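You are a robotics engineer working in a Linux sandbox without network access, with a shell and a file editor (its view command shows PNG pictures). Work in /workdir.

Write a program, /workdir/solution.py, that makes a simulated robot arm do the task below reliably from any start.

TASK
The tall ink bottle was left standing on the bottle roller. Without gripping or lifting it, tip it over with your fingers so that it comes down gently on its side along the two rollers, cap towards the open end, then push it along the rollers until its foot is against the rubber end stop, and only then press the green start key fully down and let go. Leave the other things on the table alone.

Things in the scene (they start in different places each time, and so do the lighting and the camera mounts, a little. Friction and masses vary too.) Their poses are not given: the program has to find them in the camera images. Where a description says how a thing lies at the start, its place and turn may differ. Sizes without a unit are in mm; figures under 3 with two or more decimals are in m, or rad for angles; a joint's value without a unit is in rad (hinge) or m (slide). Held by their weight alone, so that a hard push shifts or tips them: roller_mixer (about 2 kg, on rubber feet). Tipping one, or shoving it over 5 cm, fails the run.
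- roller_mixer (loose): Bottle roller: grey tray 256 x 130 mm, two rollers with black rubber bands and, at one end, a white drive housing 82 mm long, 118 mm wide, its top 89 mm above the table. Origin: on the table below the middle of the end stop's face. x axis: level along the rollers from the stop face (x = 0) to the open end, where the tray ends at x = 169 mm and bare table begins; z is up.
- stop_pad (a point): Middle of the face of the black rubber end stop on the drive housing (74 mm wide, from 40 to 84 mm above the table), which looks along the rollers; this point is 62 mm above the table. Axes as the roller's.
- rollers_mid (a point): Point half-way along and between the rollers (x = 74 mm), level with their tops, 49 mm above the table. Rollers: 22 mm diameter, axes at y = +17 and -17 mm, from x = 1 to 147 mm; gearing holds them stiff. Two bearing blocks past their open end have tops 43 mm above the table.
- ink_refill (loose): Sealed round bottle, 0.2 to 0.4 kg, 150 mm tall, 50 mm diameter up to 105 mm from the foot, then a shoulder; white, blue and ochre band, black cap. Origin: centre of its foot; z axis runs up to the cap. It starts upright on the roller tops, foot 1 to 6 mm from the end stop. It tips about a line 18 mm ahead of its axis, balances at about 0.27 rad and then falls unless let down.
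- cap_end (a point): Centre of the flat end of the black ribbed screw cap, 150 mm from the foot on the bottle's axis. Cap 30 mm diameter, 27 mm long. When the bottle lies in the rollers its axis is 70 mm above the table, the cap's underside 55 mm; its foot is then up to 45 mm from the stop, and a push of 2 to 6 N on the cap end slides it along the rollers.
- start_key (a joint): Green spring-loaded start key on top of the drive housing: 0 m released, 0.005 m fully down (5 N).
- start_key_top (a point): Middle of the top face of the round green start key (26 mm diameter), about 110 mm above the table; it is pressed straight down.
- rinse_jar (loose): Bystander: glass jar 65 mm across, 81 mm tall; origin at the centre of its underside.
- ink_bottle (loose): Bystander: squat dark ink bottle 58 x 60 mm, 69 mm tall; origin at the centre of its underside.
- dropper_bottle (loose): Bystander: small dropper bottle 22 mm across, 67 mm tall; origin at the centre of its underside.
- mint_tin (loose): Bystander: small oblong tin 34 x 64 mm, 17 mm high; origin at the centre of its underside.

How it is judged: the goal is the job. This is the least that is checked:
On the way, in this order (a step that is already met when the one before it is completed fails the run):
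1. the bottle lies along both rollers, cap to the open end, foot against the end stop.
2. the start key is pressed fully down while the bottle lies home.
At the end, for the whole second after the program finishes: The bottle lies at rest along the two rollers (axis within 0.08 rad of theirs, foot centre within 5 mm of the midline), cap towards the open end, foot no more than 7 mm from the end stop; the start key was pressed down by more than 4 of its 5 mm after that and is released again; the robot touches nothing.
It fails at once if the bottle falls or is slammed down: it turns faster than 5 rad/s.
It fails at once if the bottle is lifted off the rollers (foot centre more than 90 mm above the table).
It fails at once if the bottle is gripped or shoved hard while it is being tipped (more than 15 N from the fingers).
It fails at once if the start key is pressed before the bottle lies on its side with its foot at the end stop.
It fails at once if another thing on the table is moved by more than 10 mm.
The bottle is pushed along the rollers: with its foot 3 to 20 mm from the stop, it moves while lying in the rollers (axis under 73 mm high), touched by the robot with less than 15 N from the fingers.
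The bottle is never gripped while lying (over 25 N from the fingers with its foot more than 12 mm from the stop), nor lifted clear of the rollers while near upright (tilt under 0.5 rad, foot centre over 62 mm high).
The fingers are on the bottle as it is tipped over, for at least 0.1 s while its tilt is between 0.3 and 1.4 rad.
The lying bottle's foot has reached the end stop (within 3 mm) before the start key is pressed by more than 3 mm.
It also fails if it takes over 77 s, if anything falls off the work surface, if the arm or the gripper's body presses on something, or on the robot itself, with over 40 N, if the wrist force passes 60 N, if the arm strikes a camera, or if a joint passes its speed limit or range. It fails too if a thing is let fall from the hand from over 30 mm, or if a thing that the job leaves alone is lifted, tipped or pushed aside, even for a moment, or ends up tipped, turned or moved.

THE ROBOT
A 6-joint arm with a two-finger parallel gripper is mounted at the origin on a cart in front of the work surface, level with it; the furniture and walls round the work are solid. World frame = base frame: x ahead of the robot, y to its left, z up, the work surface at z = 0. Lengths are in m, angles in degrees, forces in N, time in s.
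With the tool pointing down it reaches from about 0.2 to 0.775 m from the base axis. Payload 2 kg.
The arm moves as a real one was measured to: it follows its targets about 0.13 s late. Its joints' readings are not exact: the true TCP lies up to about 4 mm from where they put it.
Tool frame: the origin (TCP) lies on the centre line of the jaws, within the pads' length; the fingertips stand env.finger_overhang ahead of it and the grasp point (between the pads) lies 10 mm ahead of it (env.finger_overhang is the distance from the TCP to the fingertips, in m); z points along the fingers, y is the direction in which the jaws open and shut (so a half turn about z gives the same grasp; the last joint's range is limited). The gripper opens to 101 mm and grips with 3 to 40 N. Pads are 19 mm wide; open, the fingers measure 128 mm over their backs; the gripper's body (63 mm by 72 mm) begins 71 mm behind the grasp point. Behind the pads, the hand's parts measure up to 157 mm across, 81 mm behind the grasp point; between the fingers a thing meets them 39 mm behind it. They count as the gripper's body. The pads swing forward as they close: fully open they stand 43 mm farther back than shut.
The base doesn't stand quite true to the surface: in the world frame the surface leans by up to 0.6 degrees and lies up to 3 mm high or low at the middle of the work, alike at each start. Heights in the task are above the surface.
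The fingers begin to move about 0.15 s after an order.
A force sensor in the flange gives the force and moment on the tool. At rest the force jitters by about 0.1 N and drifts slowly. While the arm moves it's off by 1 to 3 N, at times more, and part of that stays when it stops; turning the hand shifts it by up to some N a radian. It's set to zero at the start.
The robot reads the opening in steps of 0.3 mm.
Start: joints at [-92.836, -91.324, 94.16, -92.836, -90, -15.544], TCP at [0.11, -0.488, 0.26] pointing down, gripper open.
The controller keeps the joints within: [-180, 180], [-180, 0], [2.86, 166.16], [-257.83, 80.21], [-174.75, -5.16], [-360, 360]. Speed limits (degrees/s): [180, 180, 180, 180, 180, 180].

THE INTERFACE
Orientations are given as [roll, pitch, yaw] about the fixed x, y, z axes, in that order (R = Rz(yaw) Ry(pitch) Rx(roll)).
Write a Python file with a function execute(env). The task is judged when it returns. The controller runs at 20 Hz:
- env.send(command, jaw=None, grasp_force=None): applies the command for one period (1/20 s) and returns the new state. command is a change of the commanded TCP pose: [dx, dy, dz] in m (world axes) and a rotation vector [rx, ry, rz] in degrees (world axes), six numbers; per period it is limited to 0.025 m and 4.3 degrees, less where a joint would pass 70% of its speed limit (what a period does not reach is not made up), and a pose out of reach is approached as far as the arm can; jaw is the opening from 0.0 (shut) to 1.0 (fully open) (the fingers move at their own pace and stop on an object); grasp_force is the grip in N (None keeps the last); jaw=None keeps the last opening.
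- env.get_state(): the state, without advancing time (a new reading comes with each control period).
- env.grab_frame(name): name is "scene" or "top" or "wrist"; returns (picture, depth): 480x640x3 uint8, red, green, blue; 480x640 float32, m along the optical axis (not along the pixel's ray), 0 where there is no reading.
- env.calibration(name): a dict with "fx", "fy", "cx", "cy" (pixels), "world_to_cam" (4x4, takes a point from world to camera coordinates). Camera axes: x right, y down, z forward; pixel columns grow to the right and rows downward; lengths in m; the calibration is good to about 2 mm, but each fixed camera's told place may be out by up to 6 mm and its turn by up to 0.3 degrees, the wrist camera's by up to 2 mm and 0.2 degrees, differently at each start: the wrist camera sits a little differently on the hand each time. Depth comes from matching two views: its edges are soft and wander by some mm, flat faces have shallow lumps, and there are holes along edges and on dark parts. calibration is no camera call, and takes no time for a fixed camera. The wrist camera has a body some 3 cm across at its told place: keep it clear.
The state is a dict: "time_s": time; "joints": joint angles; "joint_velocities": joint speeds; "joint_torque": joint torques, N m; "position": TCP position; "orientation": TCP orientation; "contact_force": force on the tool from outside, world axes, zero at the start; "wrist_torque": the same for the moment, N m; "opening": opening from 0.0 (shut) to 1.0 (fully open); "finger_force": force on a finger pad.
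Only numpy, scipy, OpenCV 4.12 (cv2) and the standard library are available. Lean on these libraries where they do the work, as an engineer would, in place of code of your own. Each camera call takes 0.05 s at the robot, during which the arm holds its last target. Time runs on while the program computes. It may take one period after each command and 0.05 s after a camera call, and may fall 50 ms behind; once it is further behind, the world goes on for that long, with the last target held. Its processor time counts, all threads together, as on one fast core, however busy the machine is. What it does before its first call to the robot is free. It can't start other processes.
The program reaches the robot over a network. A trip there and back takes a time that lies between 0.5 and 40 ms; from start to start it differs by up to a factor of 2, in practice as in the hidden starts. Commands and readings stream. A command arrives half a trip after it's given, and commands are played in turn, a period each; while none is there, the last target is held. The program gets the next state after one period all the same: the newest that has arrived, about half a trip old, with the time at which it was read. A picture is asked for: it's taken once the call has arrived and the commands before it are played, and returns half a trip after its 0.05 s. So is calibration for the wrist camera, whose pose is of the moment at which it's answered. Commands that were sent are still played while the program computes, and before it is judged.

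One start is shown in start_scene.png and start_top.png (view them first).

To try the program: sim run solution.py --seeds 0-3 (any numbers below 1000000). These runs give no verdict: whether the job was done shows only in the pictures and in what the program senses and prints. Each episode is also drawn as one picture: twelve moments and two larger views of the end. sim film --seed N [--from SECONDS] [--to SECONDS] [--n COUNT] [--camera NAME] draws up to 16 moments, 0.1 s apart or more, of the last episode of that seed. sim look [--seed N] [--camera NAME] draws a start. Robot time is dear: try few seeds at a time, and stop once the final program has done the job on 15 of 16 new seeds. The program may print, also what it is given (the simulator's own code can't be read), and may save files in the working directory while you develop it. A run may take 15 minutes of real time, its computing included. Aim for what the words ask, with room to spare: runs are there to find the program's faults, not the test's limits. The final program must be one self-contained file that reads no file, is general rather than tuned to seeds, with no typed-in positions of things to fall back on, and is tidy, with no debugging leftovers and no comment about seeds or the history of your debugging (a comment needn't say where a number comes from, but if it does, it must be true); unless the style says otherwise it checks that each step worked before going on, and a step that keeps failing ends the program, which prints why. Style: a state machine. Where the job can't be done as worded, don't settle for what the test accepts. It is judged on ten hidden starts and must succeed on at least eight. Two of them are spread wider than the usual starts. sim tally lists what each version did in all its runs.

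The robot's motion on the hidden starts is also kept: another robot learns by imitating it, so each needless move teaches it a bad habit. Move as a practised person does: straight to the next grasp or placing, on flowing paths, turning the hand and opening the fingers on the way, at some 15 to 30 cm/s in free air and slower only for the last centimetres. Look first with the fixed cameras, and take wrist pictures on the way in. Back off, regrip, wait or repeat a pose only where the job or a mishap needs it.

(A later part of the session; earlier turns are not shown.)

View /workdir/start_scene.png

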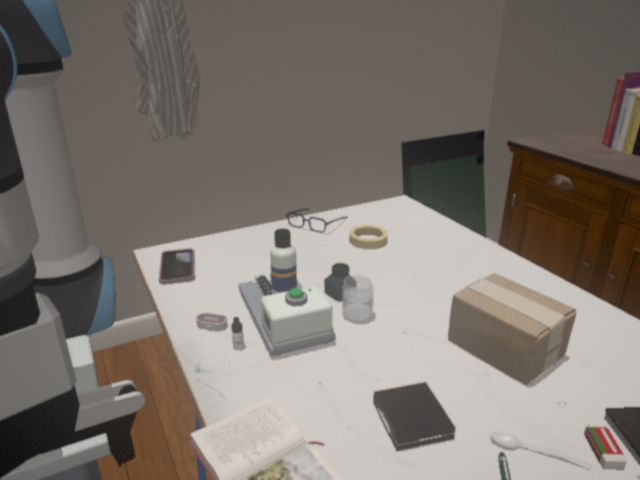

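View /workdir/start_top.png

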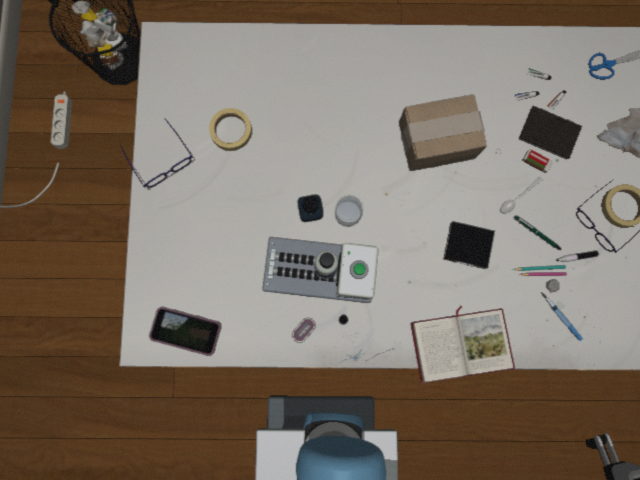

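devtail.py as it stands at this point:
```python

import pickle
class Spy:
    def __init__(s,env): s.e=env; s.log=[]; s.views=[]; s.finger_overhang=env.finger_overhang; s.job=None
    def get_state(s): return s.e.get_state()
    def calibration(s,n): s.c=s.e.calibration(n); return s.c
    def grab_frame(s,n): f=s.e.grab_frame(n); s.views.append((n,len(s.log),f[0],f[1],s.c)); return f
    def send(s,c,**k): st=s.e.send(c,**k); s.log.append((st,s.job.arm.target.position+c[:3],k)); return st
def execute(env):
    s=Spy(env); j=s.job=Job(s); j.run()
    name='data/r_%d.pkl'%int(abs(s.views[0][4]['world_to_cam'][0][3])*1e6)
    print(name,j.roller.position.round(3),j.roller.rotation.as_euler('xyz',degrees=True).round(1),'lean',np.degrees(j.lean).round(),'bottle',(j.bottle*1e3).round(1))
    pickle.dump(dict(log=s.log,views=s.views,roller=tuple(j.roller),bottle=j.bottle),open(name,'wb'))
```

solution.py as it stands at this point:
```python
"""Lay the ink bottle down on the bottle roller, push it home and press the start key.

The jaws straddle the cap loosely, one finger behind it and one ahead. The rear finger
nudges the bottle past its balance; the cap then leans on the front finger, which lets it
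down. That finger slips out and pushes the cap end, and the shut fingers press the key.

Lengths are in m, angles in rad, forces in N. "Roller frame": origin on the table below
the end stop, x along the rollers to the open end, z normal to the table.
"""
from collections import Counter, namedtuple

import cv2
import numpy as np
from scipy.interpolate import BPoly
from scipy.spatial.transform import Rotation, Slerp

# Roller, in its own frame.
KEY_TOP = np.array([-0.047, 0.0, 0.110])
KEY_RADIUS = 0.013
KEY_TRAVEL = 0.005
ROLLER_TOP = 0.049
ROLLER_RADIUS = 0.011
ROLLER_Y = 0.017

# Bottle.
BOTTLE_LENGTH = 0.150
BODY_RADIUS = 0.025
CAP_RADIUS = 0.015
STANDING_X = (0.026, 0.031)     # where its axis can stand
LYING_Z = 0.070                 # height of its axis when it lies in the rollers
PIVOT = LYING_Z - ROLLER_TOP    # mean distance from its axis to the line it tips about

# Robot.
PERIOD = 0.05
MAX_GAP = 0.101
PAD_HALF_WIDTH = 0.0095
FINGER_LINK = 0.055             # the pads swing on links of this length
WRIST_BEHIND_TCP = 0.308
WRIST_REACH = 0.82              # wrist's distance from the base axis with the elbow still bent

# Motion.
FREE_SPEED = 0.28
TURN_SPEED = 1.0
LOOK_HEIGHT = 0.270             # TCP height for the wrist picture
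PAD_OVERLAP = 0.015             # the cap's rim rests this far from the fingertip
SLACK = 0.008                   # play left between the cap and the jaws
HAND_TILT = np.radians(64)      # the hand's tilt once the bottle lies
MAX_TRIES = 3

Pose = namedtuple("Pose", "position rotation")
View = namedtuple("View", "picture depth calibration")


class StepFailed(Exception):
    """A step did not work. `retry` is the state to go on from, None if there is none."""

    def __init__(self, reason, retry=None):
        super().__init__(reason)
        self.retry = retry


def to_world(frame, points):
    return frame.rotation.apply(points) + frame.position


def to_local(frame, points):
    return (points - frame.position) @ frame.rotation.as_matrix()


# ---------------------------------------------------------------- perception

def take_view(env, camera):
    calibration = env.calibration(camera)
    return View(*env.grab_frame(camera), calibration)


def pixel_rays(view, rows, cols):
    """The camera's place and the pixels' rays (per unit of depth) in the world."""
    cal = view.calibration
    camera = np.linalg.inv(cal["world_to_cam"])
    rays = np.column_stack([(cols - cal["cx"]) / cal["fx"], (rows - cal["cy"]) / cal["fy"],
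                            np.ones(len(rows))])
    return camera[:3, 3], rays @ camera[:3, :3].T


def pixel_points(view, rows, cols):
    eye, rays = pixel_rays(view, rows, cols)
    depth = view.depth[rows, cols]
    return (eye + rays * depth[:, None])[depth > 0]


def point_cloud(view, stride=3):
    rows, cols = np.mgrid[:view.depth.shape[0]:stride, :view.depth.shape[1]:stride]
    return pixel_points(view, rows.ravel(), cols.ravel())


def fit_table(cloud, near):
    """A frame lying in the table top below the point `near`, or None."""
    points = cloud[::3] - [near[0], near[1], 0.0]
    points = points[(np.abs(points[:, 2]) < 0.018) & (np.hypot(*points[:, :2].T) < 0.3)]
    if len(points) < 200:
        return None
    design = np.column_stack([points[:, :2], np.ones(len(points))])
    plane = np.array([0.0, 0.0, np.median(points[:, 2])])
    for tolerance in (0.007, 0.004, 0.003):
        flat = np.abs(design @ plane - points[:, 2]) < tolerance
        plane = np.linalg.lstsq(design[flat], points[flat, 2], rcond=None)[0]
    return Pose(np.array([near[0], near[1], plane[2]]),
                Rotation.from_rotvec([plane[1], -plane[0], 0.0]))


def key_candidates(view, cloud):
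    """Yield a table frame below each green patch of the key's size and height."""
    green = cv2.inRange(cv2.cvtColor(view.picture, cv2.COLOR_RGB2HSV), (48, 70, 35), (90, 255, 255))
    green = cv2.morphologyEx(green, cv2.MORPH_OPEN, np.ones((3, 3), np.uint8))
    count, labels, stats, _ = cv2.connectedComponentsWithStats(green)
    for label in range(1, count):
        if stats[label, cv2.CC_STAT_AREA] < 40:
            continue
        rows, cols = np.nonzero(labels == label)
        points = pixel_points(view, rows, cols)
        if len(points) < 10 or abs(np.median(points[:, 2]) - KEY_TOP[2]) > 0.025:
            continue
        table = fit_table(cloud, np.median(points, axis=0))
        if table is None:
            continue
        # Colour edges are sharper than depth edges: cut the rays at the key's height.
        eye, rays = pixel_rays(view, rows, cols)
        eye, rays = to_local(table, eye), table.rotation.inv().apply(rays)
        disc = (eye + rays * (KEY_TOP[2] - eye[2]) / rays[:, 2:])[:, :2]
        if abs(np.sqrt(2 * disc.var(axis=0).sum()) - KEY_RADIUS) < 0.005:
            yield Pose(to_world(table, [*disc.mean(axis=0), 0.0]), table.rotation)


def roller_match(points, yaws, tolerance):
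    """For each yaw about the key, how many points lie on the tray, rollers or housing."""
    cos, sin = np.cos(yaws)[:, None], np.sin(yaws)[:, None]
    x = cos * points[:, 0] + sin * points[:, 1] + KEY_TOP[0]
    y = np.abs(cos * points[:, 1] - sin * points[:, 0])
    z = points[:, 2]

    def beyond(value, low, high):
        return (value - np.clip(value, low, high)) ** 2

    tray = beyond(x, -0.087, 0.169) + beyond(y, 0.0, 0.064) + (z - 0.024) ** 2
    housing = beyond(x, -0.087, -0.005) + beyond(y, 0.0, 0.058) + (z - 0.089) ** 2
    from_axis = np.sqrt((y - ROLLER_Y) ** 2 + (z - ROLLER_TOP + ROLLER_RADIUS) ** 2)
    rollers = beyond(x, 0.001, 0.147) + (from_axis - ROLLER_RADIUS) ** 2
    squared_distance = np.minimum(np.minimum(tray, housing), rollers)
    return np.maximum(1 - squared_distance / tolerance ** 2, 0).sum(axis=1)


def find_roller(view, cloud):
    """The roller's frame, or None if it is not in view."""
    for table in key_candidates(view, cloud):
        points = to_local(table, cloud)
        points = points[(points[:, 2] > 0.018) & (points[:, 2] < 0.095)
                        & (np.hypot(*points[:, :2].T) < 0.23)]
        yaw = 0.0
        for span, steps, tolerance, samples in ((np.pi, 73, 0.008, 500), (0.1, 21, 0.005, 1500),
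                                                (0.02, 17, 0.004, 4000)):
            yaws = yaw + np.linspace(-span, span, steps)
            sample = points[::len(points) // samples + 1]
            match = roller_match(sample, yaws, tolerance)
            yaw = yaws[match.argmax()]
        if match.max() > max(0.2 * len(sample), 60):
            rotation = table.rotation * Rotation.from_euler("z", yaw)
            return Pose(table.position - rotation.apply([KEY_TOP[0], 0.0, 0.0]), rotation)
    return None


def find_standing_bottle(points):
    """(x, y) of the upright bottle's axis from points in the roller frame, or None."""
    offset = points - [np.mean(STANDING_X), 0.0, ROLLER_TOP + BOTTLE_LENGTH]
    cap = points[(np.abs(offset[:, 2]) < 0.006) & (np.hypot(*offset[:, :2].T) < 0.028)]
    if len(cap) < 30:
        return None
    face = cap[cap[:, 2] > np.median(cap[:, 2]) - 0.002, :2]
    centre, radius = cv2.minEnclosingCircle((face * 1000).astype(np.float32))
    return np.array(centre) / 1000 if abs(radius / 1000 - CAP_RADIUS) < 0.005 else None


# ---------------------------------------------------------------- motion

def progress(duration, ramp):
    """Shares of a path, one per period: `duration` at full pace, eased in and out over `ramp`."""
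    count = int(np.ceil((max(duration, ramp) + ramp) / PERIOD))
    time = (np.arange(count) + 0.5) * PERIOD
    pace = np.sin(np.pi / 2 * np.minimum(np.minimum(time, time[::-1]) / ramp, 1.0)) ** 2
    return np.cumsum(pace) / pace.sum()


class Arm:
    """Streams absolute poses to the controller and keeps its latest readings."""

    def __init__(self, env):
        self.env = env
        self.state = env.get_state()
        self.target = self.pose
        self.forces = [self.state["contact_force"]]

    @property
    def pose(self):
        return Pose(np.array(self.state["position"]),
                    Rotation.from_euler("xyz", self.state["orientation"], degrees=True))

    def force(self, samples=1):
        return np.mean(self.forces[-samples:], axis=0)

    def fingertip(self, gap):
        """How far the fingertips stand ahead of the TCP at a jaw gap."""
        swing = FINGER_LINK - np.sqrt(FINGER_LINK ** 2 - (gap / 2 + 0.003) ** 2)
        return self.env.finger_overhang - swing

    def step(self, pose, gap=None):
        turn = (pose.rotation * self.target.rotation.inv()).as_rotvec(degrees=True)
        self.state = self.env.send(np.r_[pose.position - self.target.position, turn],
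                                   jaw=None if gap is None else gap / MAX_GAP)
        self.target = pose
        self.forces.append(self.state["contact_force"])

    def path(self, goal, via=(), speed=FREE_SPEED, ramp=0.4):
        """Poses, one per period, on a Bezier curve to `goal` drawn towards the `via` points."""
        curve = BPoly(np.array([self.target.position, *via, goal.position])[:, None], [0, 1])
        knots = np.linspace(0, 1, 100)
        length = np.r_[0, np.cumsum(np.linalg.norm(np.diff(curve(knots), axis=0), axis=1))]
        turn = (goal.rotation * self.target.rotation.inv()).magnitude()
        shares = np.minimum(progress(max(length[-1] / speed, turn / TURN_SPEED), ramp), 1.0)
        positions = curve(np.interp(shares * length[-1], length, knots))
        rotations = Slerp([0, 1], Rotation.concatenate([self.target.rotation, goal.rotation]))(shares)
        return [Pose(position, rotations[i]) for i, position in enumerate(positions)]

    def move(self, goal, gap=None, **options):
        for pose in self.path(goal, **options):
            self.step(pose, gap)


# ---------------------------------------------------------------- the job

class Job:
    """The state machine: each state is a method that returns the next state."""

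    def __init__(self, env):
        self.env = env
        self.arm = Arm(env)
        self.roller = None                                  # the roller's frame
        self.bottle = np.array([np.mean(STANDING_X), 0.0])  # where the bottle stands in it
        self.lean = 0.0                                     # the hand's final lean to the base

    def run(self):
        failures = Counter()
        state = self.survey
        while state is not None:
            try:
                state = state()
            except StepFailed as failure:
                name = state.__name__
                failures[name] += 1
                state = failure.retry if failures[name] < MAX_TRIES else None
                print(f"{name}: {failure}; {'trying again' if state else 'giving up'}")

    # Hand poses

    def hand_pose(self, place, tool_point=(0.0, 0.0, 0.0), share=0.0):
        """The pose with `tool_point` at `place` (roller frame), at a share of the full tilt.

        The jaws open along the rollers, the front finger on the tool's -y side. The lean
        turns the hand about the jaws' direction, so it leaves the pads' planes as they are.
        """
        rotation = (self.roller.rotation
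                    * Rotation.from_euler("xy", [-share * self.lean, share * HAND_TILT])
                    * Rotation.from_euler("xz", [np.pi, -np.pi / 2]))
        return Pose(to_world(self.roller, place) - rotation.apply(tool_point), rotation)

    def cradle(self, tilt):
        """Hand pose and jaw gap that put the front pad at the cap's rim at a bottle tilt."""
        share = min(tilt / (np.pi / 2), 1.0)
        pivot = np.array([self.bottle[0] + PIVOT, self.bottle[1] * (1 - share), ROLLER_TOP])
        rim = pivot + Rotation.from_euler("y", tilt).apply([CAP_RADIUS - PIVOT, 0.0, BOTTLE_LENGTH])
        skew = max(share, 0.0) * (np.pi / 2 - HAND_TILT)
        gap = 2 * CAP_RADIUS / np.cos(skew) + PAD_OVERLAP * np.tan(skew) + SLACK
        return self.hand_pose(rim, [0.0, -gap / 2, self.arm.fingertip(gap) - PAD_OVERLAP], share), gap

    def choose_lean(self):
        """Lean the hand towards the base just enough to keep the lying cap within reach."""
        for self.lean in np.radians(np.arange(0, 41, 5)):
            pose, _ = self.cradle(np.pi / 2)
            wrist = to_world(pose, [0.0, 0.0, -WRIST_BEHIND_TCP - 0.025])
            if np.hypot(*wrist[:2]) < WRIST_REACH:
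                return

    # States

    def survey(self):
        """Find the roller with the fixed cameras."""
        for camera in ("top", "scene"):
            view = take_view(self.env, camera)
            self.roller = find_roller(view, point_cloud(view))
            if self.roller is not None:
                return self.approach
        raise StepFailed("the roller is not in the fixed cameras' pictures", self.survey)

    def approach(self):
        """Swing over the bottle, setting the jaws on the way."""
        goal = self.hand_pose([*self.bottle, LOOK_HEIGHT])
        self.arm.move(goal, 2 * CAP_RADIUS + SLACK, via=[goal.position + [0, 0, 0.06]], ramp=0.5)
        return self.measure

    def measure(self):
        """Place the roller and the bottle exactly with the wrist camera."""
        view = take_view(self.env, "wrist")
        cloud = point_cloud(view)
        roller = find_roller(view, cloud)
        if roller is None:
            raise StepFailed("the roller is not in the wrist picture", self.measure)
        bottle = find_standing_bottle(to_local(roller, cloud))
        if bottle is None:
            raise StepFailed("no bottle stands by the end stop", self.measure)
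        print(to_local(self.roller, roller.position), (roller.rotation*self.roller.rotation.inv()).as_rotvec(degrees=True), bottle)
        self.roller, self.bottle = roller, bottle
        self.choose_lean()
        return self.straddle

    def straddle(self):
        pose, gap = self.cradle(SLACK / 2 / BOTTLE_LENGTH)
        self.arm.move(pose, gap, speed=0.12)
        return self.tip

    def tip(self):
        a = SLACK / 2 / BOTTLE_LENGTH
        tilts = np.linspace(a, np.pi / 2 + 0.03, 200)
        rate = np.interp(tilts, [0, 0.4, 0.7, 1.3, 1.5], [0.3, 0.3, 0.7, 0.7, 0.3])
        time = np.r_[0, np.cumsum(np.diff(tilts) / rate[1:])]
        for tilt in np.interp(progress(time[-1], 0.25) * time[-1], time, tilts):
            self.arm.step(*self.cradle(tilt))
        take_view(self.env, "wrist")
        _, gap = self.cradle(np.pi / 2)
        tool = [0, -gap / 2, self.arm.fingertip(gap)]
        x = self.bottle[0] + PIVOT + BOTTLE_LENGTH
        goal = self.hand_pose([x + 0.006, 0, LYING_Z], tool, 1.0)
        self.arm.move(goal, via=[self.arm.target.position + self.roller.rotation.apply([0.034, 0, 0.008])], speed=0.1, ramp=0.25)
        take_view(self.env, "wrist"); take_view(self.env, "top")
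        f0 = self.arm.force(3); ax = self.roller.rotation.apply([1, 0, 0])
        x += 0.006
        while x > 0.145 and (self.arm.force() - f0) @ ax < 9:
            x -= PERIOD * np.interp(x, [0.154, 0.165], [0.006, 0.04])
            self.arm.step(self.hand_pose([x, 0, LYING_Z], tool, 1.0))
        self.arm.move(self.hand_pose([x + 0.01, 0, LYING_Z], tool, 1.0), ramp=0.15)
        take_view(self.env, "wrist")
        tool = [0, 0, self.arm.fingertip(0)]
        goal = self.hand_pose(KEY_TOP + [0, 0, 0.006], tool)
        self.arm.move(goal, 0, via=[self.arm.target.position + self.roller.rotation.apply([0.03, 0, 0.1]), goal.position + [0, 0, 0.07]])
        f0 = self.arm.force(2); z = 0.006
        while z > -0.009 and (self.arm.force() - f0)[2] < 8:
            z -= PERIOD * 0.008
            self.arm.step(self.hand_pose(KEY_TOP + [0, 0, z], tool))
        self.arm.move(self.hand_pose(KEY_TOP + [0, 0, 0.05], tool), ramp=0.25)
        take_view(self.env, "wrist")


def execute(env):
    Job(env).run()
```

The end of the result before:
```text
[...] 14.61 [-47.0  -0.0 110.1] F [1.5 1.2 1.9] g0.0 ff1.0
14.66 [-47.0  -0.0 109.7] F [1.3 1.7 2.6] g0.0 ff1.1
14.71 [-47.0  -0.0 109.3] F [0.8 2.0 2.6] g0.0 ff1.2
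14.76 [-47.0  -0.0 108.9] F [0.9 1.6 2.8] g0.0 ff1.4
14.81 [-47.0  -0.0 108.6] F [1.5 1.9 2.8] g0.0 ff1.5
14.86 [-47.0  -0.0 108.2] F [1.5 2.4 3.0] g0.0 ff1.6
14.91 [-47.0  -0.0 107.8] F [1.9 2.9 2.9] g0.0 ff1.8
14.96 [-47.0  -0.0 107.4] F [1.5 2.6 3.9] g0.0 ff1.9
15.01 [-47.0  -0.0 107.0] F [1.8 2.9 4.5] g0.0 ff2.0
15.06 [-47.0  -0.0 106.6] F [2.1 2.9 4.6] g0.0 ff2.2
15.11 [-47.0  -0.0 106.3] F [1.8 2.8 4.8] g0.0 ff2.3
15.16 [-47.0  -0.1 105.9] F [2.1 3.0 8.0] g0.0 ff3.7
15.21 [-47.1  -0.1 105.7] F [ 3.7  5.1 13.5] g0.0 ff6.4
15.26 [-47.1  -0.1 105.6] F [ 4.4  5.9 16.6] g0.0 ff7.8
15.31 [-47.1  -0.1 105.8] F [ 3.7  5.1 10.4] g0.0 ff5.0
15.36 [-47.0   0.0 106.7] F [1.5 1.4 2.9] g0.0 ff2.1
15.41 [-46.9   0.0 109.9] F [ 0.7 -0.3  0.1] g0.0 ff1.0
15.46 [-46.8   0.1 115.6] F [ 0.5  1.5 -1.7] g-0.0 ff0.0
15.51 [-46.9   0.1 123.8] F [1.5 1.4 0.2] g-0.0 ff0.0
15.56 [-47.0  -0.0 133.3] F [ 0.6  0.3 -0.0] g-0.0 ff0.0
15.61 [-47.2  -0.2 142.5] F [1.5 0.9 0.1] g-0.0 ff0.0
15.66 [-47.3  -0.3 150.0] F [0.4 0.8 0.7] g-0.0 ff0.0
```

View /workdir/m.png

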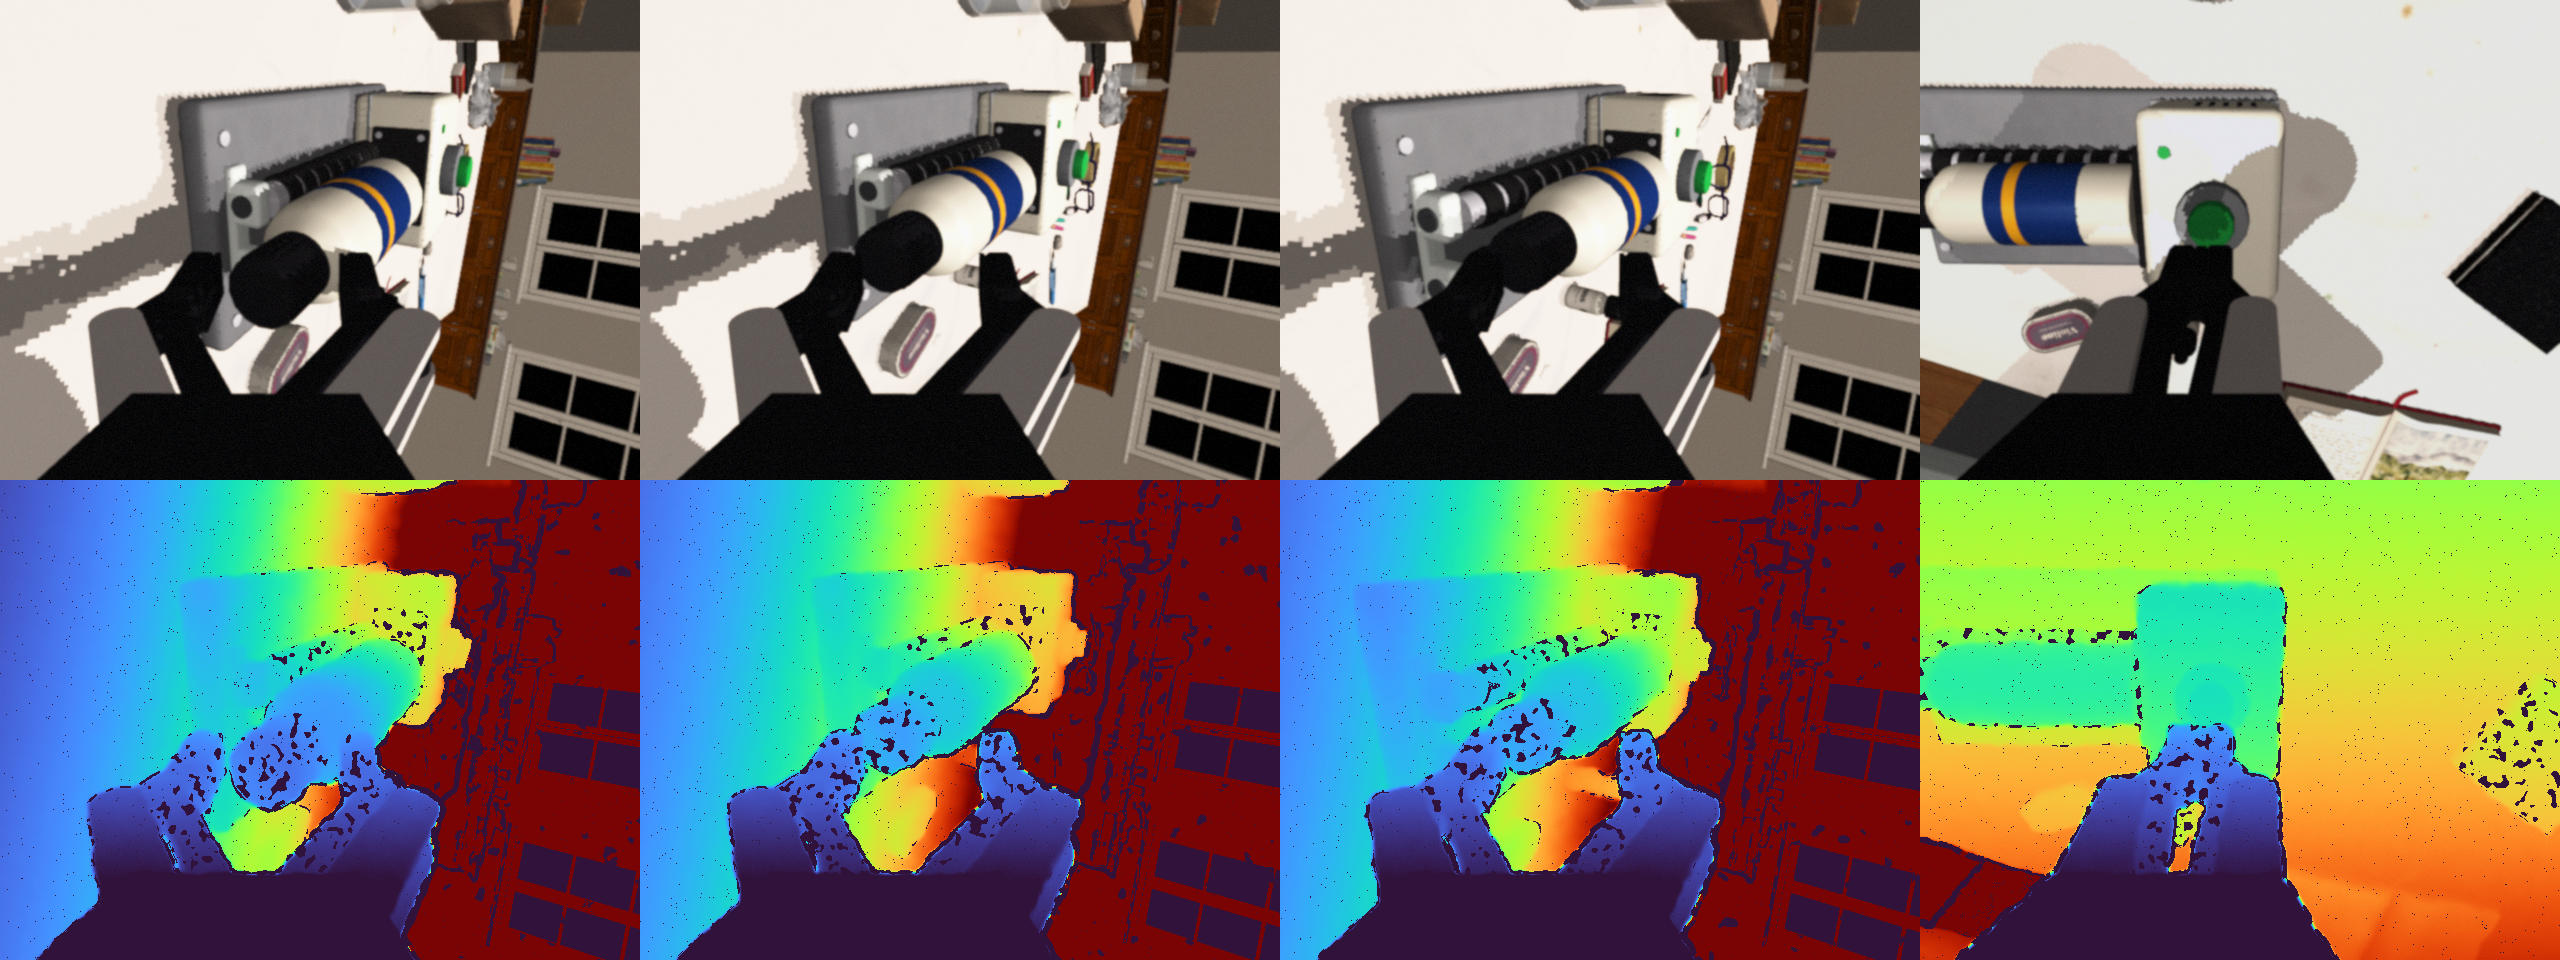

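```bash
cd /workdir; python3 - <<'E'
s=open('solution.py').read()
def rep(a,b):
    global s
    assert s.count(a)==1,a
    s=s.replace(a,b)
rep("ROLLER_Y = 0.017\n","ROLLER_Y = 0.017\nHOUSING_FACE = -0.005           # the face that carries the end stop\n")
rep("beyond(x, -0.087, -0.005)","beyond(x, -0.087, HOUSING_FACE)")
rep("PAD_HALF_WIDTH = 0.0095\n","PAD_CORNER = 0.007              # from the middle of a fingertip to where its corner touches\n")
rep("WRIST_REACH = 0.82 ","WRIST_REACH = 0.81 ")
rep("-WRIST_BEHIND_TCP - 0.025","-WRIST_BEHIND_TCP")
rep("SLACK = 0.008                   # play left between the cap and the jaws\n","")
rep("MAX_TRIES = 3\n","""ENTRY_SLACK = 0.014             # play between cap and jaws as they come down round it
FIRST_TILT = ENTRY_SLACK / 2 / BOTTLE_LENGTH    # centres the jaws on the upright cap
LAST_TILT = np.pi / 2 + 0.03                    # leaves the finger just below the lying cap
# By bottle tilt: the least play and a slow pace at the balance, and a slow landing.
SLACK_BY_TILT = ((FIRST_TILT, 0.22, 0.6, np.pi / 2), (ENTRY_SLACK, 0.006, 0.006, 0.013))
RATE_BY_TILT = ((0.42, 0.7, 1.3, 1.53), (0.3, 0.75, 0.75, 0.22))
PUSH_STANDOFF = 0.008
PUSH_SPEED_BY_DISTANCE = ((0.003, 0.013), (0.005, 0.04))
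KEY_STANDOFF = 0.006

# Loads on the fingers.
TOUCH_LOAD = 0.4
STOP_LOAD_RISE = 1.2            # over the sliding friction
JAM_LOAD = 9.0
KEY_DOWN_LOAD = 6.0
WRIST_FORCE_ERROR = 5.0

MAX_TRIES = 3
""")
rep('''

# ---------------------------------------------------------------- motion
''','''

def find_lying_bottle(points, finger_x):
    """The cap end's x and the foot's distance from the stop, or None unless it lies in the rollers.

    `points` are in the roller frame; those at `finger_x` and beyond belong to the hand.
    """
    x, y, z = points[points[:, 0] < finger_x - 0.002].T
    from_axis = np.hypot(y, z - LYING_Z)
    cap = x[(from_axis < 0.01) & (x > BOTTLE_LENGTH - 0.01)]
    housing = x[(np.abs(x - HOUSING_FACE) < 0.012) & (np.abs(np.abs(y) - 0.047) < 0.006)
                & (np.abs(z - 0.06) < 0.02)]
    if min(len(cap), len(housing)) < 8:
        return None
    cap_x = np.median(cap)
    foot_x = cap_x - BOTTLE_LENGTH
    body = from_axis[(np.abs(x - foot_x - 0.06) < 0.04) & (from_axis < 0.04) & (z > LYING_Z - 0.01)]
    if len(body) < 50 or np.median(np.abs(body - BODY_RADIUS)) > 0.007:
        return None
    return cap_x, foot_x - (np.median(housing) - HOUSING_FACE)


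# ---------------------------------------------------------------- motion
''')
rep('''        self.forces = [self.state["contact_force"]]\n''','')
rep('''        self.forces.append(self.state["contact_force"])\n''','')
rep('''    def force(self, samples=1):
        return np.mean(self.forces[-samples:], axis=0)
''','''    @property
    def wrist_force(self):
        return np.array(self.state["contact_force"])

    def load(self, free_force=None):
        """The force on both pads together.

        Given the wrist force from before the contact, it also notices what misses the pads.
        """
        pads = 2 * self.state["finger_force"]
        if free_force is None:
            return pads
        return max(pads, np.linalg.norm(self.wrist_force - free_force) - WRIST_FORCE_ERROR)
''')
rep('''        self.lean = 0.0                                     # the hand's final lean to the base
''','''        self.lean = 0.0                                     # the hand's final lean to the base
        self.cap_x = None                                   # the lying bottle's cap end
        self.foot_gap = None                                # from its foot to the end stop
''')
rep("np.tan(skew) + SLACK\n        return self.hand_pose(rim, [0.0, -gap / 2, self.arm.fingertip(gap) - PAD_OVERLAP], share), gap\n",
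'''np.tan(skew)
        gap += np.interp(tilt, *SLACK_BY_TILT)
        on_pad = [0.0, -gap / 2, self.arm.fingertip(gap) - PAD_OVERLAP]
        return self.hand_pose(rim, on_pad, share), gap

    def push_pose(self, x):
        """The tilted hand with the front finger's tip at `x` on the lying bottle's axis."""
        _, gap = self.cradle(LAST_TILT)
        tip = [-PAD_CORNER if self.lean else 0.0, -gap / 2, self.arm.fingertip(gap)]
        return self.hand_pose([x, 0.0, LYING_Z], tip, 1.0)

    def key_pose(self, height):
        """The upright hand with the shut fingertips `height` above the released key."""
        return self.hand_pose(KEY_TOP + [0.0, 0.0, height], [0.0, 0.0, self.arm.fingertip(0.0)])

    def offset_from(self, pose):
        """Where the hand now is relative to `pose`, along the roller's axes."""
        return self.roller.rotation.inv().apply(self.arm.pose.position - pose.position)

    def beside(self, pose, offset):
        """The point at `offset` (roller axes) from `pose`."""
        return pose.position + self.roller.rotation.apply(offset)
''')
rep("skew = max(share, 0.0) *","skew = share *")
rep("self.arm.move(goal, 2 * CAP_RADIUS + SLACK, via=[goal.position + [0, 0, 0.06]], ramp=0.5)","_, gap = self.cradle(FIRST_TILT)\n        self.arm.move(goal, gap, via=[self.beside(goal, [0.0, 0.0, 0.06])], ramp=0.5)")
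s=s[:s.index("        print(to_local(self.roller, roller.position)")]+'''        self.roller, self.bottle = roller, bottle
        self.choose_lean()
        return self.straddle

    def straddle(self):
        """Lower the open jaws round the cap without touching it."""
        above = self.arm.target
        goal, gap = self.cradle(FIRST_TILT)
        for pose in self.arm.path(goal, [self.beside(goal, [0.0, 0.0, 0.045])], 0.15, 0.5):
            self.arm.step(pose, gap)
            if self.arm.load() > JAM_LOAD / 3:
                self.arm.step(self.arm.pose)
                self.arm.move(above, ramp=0.2)
                raise StepFailed("a finger came down on the cap", self.measure)
        return self.tip

    def tip(self):
        """Follow the cap's arc: nudge the bottle over its balance and let it down."""
        tilts = np.linspace(FIRST_TILT, LAST_TILT, 200)
        times = np.r_[0.0, np.cumsum(np.diff(tilts) / np.interp(tilts[1:], *RATE_BY_TILT))]
        for tilt in np.interp(progress(times[-1], 0.2) * times[-1], times, tilts):
            self.arm.step(*self.cradle(tilt))
            if self.arm.load() > JAM_LOAD:
                raise StepFailed("the bottle jams as it tips")
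        self.cap_x = self.bottle[0] + PIVOT + BOTTLE_LENGTH
        return self.slip_out

    def slip_out(self):
        """Draw the front finger from under the cap and bring it before the cap's end."""
        self.arm.move(self.push_pose(self.cap_x + PUSH_STANDOFF), speed=0.1, ramp=0.2,
                      via=[self.beside(self.arm.target, [0.032, 0.0, 0.005])])
        return self.inspect

    def inspect(self):
        """Check that the bottle lies in the rollers and see how far it has to go."""
        points = to_local(self.roller, point_cloud(take_view(self.env, "wrist")))
        found = find_lying_bottle(points, self.offset_from(self.push_pose(0.0))[0])
        if found is None:
            raise StepFailed("the bottle does not lie along the rollers", self.inspect)
        self.cap_x, self.foot_gap = found
        return self.push

    def push(self):
        """Slide the bottle along until the load rises where its foot should meet the stop."""
        free_force = self.arm.wrist_force
        origin = self.push_pose(0.0)
        x = self.roller.rotation.inv().apply(self.arm.target.position - origin.position)[0]
        reached = x
        home = self.cap_x - self.foot_gap
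        sliding = []
        while x > home - 0.008:
            x -= PERIOD * np.interp(x - home, *PUSH_SPEED_BY_DISTANCE)
            self.arm.step(self.push_pose(x))
            before, reached = reached, self.offset_from(origin)[0]
            load = self.arm.load(free_force)
            if not sliding:
                if load < TOUCH_LOAD:
                    continue
                # Counted from the first touch, the distance is free of the arm's own error.
                home = (before + reached) / 2 - self.foot_gap
            sliding.append(load)
            at_stop = reached < home + 0.003
            if load > JAM_LOAD or (at_stop and load > np.median(sliding) + STOP_LOAD_RISE):
                self.arm.step(self.push_pose(reached + 0.001))
                if at_stop:
                    return self.go_to_key
                break
        self.arm.move(self.push_pose(reached + PUSH_STANDOFF), ramp=0.2)
        raise StepFailed("the foot was not felt at the end stop", self.inspect)

    def go_to_key(self):
        """Leave the cap and arc over the bottle, righting the hand and shutting the fingers."""
        goal = self.key_pose(KEY_STANDOFF)
        self.arm.move(goal, 0.0, via=[self.beside(self.arm.target, [0.045, 0.0, 0.085]),
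                                      self.beside(goal, [0.0, 0.0, 0.07])])
        return self.press

    def press(self):
        """Press until the key bottoms out, let go, and check that it went its full travel."""
        free_force = self.arm.wrist_force
        origin = self.key_pose(0.0)
        height = last_free = KEY_STANDOFF
        load = 0.0
        while load < KEY_DOWN_LOAD and height > -KEY_TRAVEL - 0.007:
            height -= PERIOD * (0.015 if load < TOUCH_LOAD else 0.006)
            self.arm.step(self.key_pose(height))
            reached = self.offset_from(origin)[2]
            load = self.arm.load(free_force)
            if self.arm.load() < TOUCH_LOAD:
                last_free = reached
        pressed = load >= KEY_DOWN_LOAD and last_free - reached > 0.8 * KEY_TRAVEL
        self.arm.move(self.key_pose(0.04 if pressed else KEY_STANDOFF), ramp=0.25)
        if not pressed:
            raise StepFailed("the key did not go fully down", self.press)
        return self.finish

    def finish(self):
        if self.arm.load() > TOUCH_LOAD:
            raise StepFailed("the fingers still touch something")
        print("done: the bottle lies at the end stop and the start key was pressed")


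def execute(env):
    Job(env).run()
'''
open('solution.py','w').write(s)
t=open('devtail.py').read()
t=t.replace("s.log.append((st,s.job.arm.target.position+c[:3],k))","s.log.append((st,s.job.arm.target.position+c[:3],s.phase))")
t=t.replace("j=s.job=Job(s); j.run()","""j=s.job=Job(s)
    def wrap(n):
        f=getattr(j,n)
        def g(): s.phase=n; return f()
        g.__name__=n; setattr(j,n,g)
    N='approach straddle tip slip_out push go_to_key press'.split()
    for n in N: wrap(n)
    j.run()
    L={n:[l[0] for l in s.log if l[2]==n] for n in N}
    print('peak load',{n:round(2*max(l['finger_force'] for l in L[n]),1) for n in N if L[n]})
    rel=lambda l,p:j.roller.rotation.inv().apply(l['position']-p.position)*1e3
    if L['press']:
        c=[rel(l,j.push_pose(0))[0] for l in L['push'] if l['finger_force']>.2]; k=[rel(l,j.key_pose(0))[2] for l in L['press'] if l['finger_force']>.2]
        print('cap %.1f gap %.1f | touch %.1f stop %.1f travel %.1f slide %.1fN | key %.1f..%.1f'%(j.cap_x*1e3,j.foot_gap*1e3,c[0],min(c),c[0]-min(c),2*np.median([l['finger_force'] for l in L['push']]),k[0],min(k)),'q',L['tip'][-1]['joints'].round())
    print('tip',''.join('.' if l['finger_force']<1e-3 else str(min(9,int(l['finger_force']*4))) for l in L['tip']),'|',''.join('.' if l['finger_force']<1e-3 else 'x' for l in L['slip_out']),'|',''.join('.' if l['finger_force']<1e-3 else 'x' for l in L['go_to_key']))""")
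open('devtail.py','w').write(t)
E
python3 - <<'E'
import pickle,glob,time
from solution import *
d=pickle.load(open('data/r_89300.pkl','rb'));F=Pose(*d['roller'])
v=[v for v in d['views'] if v[0]=='wrist'][2]
print(find_lying_bottle(to_local(F,point_cloud(View(*v[2:]))),.206))
for f in glob.glob('data/[gh]_*'):
    d=pickle.load(open(f,'rb'))
    for n in('top','scene','w0.45'):
        if n in d:
            v=View(*d[n][0],d[n][1]);t=time.process_time();r=find_roller(v,point_cloud(v));print(f,n,r and (r.position.round(4),r.rotation.as_euler('xyz',degrees=True).round(1)),round(time.process_time()-t,3))
E
cat solution.py devtail.py > dev.py; sim run dev.py --seeds 0-2
```

```text
(np.float64(0.19971299192150974), np.float64(0.05181351700190876))
data/g_49715.pkl top (array([ 0.7039,  0.0137, -0.0038]), array([ 0.2,  0.5, 83.9])) 0.014
data/g_49715.pkl scene None 0.01
data/h_6474.pkl top (array([ 0.658 , -0.0836, -0.005 ]), array([1.000e-01, 4.000e-01, 1.104e+02])) 0.01
data/h_6474.pkl scene None 0.01
data/h_6474.pkl w0.45 (array([ 0.6486, -0.0886, -0.    ]), array([  0.2,   0.3, 112.1])) 0.014
data/h_89300.pkl top (array([ 0.5293, -0.0276,  0.0026]), array([4.000e-01, 1.000e-01, 1.119e+02])) 0.01
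data/h_89300.pkl scene (array([ 0.533 , -0.0336,  0.001 ]), array([  0.2,   0.2, 109.6])) 0.009
data/h_89300.pkl w0.45 (array([ 0.5285, -0.028 , -0.0006]), array([  0.4,   0.3, 112.6])) 0.012
data/g_44848.pkl top (array([ 0.5772, -0.0504, -0.0014]), array([  0.3,  -0.2, 115.7])) 0.01
data/g_44848.pkl scene (array([ 0.5821, -0.0623, -0.0021]), array([  0.3,  -0. , 116. ])) 0.01
seed 0: ran (16.6 s)
  peaks (forces smoothed over 0.04 s; joint_speed as a share of its limit): {'wrist_N': 16.77, 'joint_speed': 0.31}
  printed:
    press: the key did not go fully down; trying again
    press: the key did not go fully down; trying again
    press: the key did not go fully down; giving up
    peak load {'approach': 0.0, 'straddle': 0.0, 'tip': 1.6, 'slip_out': 0.0, 'push': 5.5, 'go_to_key': 33.7, 'press': 26.3}
    cap 198.0 gap 48.2 | touch 196.4 stop 146.9 travel 49.5 slide 2.7N | key 8.6..5.4 q [  27.  -37.   63.  -94. -154.   33.]
    tip ........000000000000000000....01000000011111111222222222223333333333333321 | ............. | xxxxxxxxxxxxxxxxxxxxxxxxxxxxxxxx
    data/r_49715.pkl [0.699 0.013 0.004] [ 0.2  0.1 84.1] lean 20.0 bottle [27.2  0.2]
seed 1: ran (15.61 s)
  peaks (forces smoothed over 0.04 s; joint_speed as a share of its limit): {'wrist_N': 19.69, 'joint_speed': 0.36}
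  printed:
    press: the key did not go fully down; trying again
    press: the key did not go fully down; trying again
    press: the key did not go fully down; giving up
    peak load {'approach': 0.0, 'straddle': 0.0, 'tip': 1.5, 'slip_out': 0.0, 'push': 10.2, 'go_to_key': 37.0, 'press': 40.3}
    cap 196.2 gap 47.7 | touch 192.5 stop 145.3 travel 47.2 slide 4.4N | key 7.5..4.9 q [  29.  -65.  124. -148. -154.    0.]
    tip ......011110000000000000....0.000000000001111111122222222222222222223320.. | ............. | xx.xxxxxxxxxxxxxxxxxxxxxxxxxxxx
    data/r_44848.pkl [ 0.577 -0.06   0.002] [  0.4   0.2 118.6] lean 0.0 bottle [25.9 -0.4]
seed 2: stopped at 12.50 s: the force at the wrist passed 60 N (12.5 s)
  peaks (forces smoothed over 0.04 s; joint_speed as a share of its limit): {'wrist_N': 62.32, 'joint_speed': 0.42}
seed 0 drawn, picture: /workdir/pics/film_8_0.png
seed 1 drawn, picture: /workdir/pics/film_8_1.png
seed 2 drawn, picture: /workdir/pics/film_8_2.png
3 run
```

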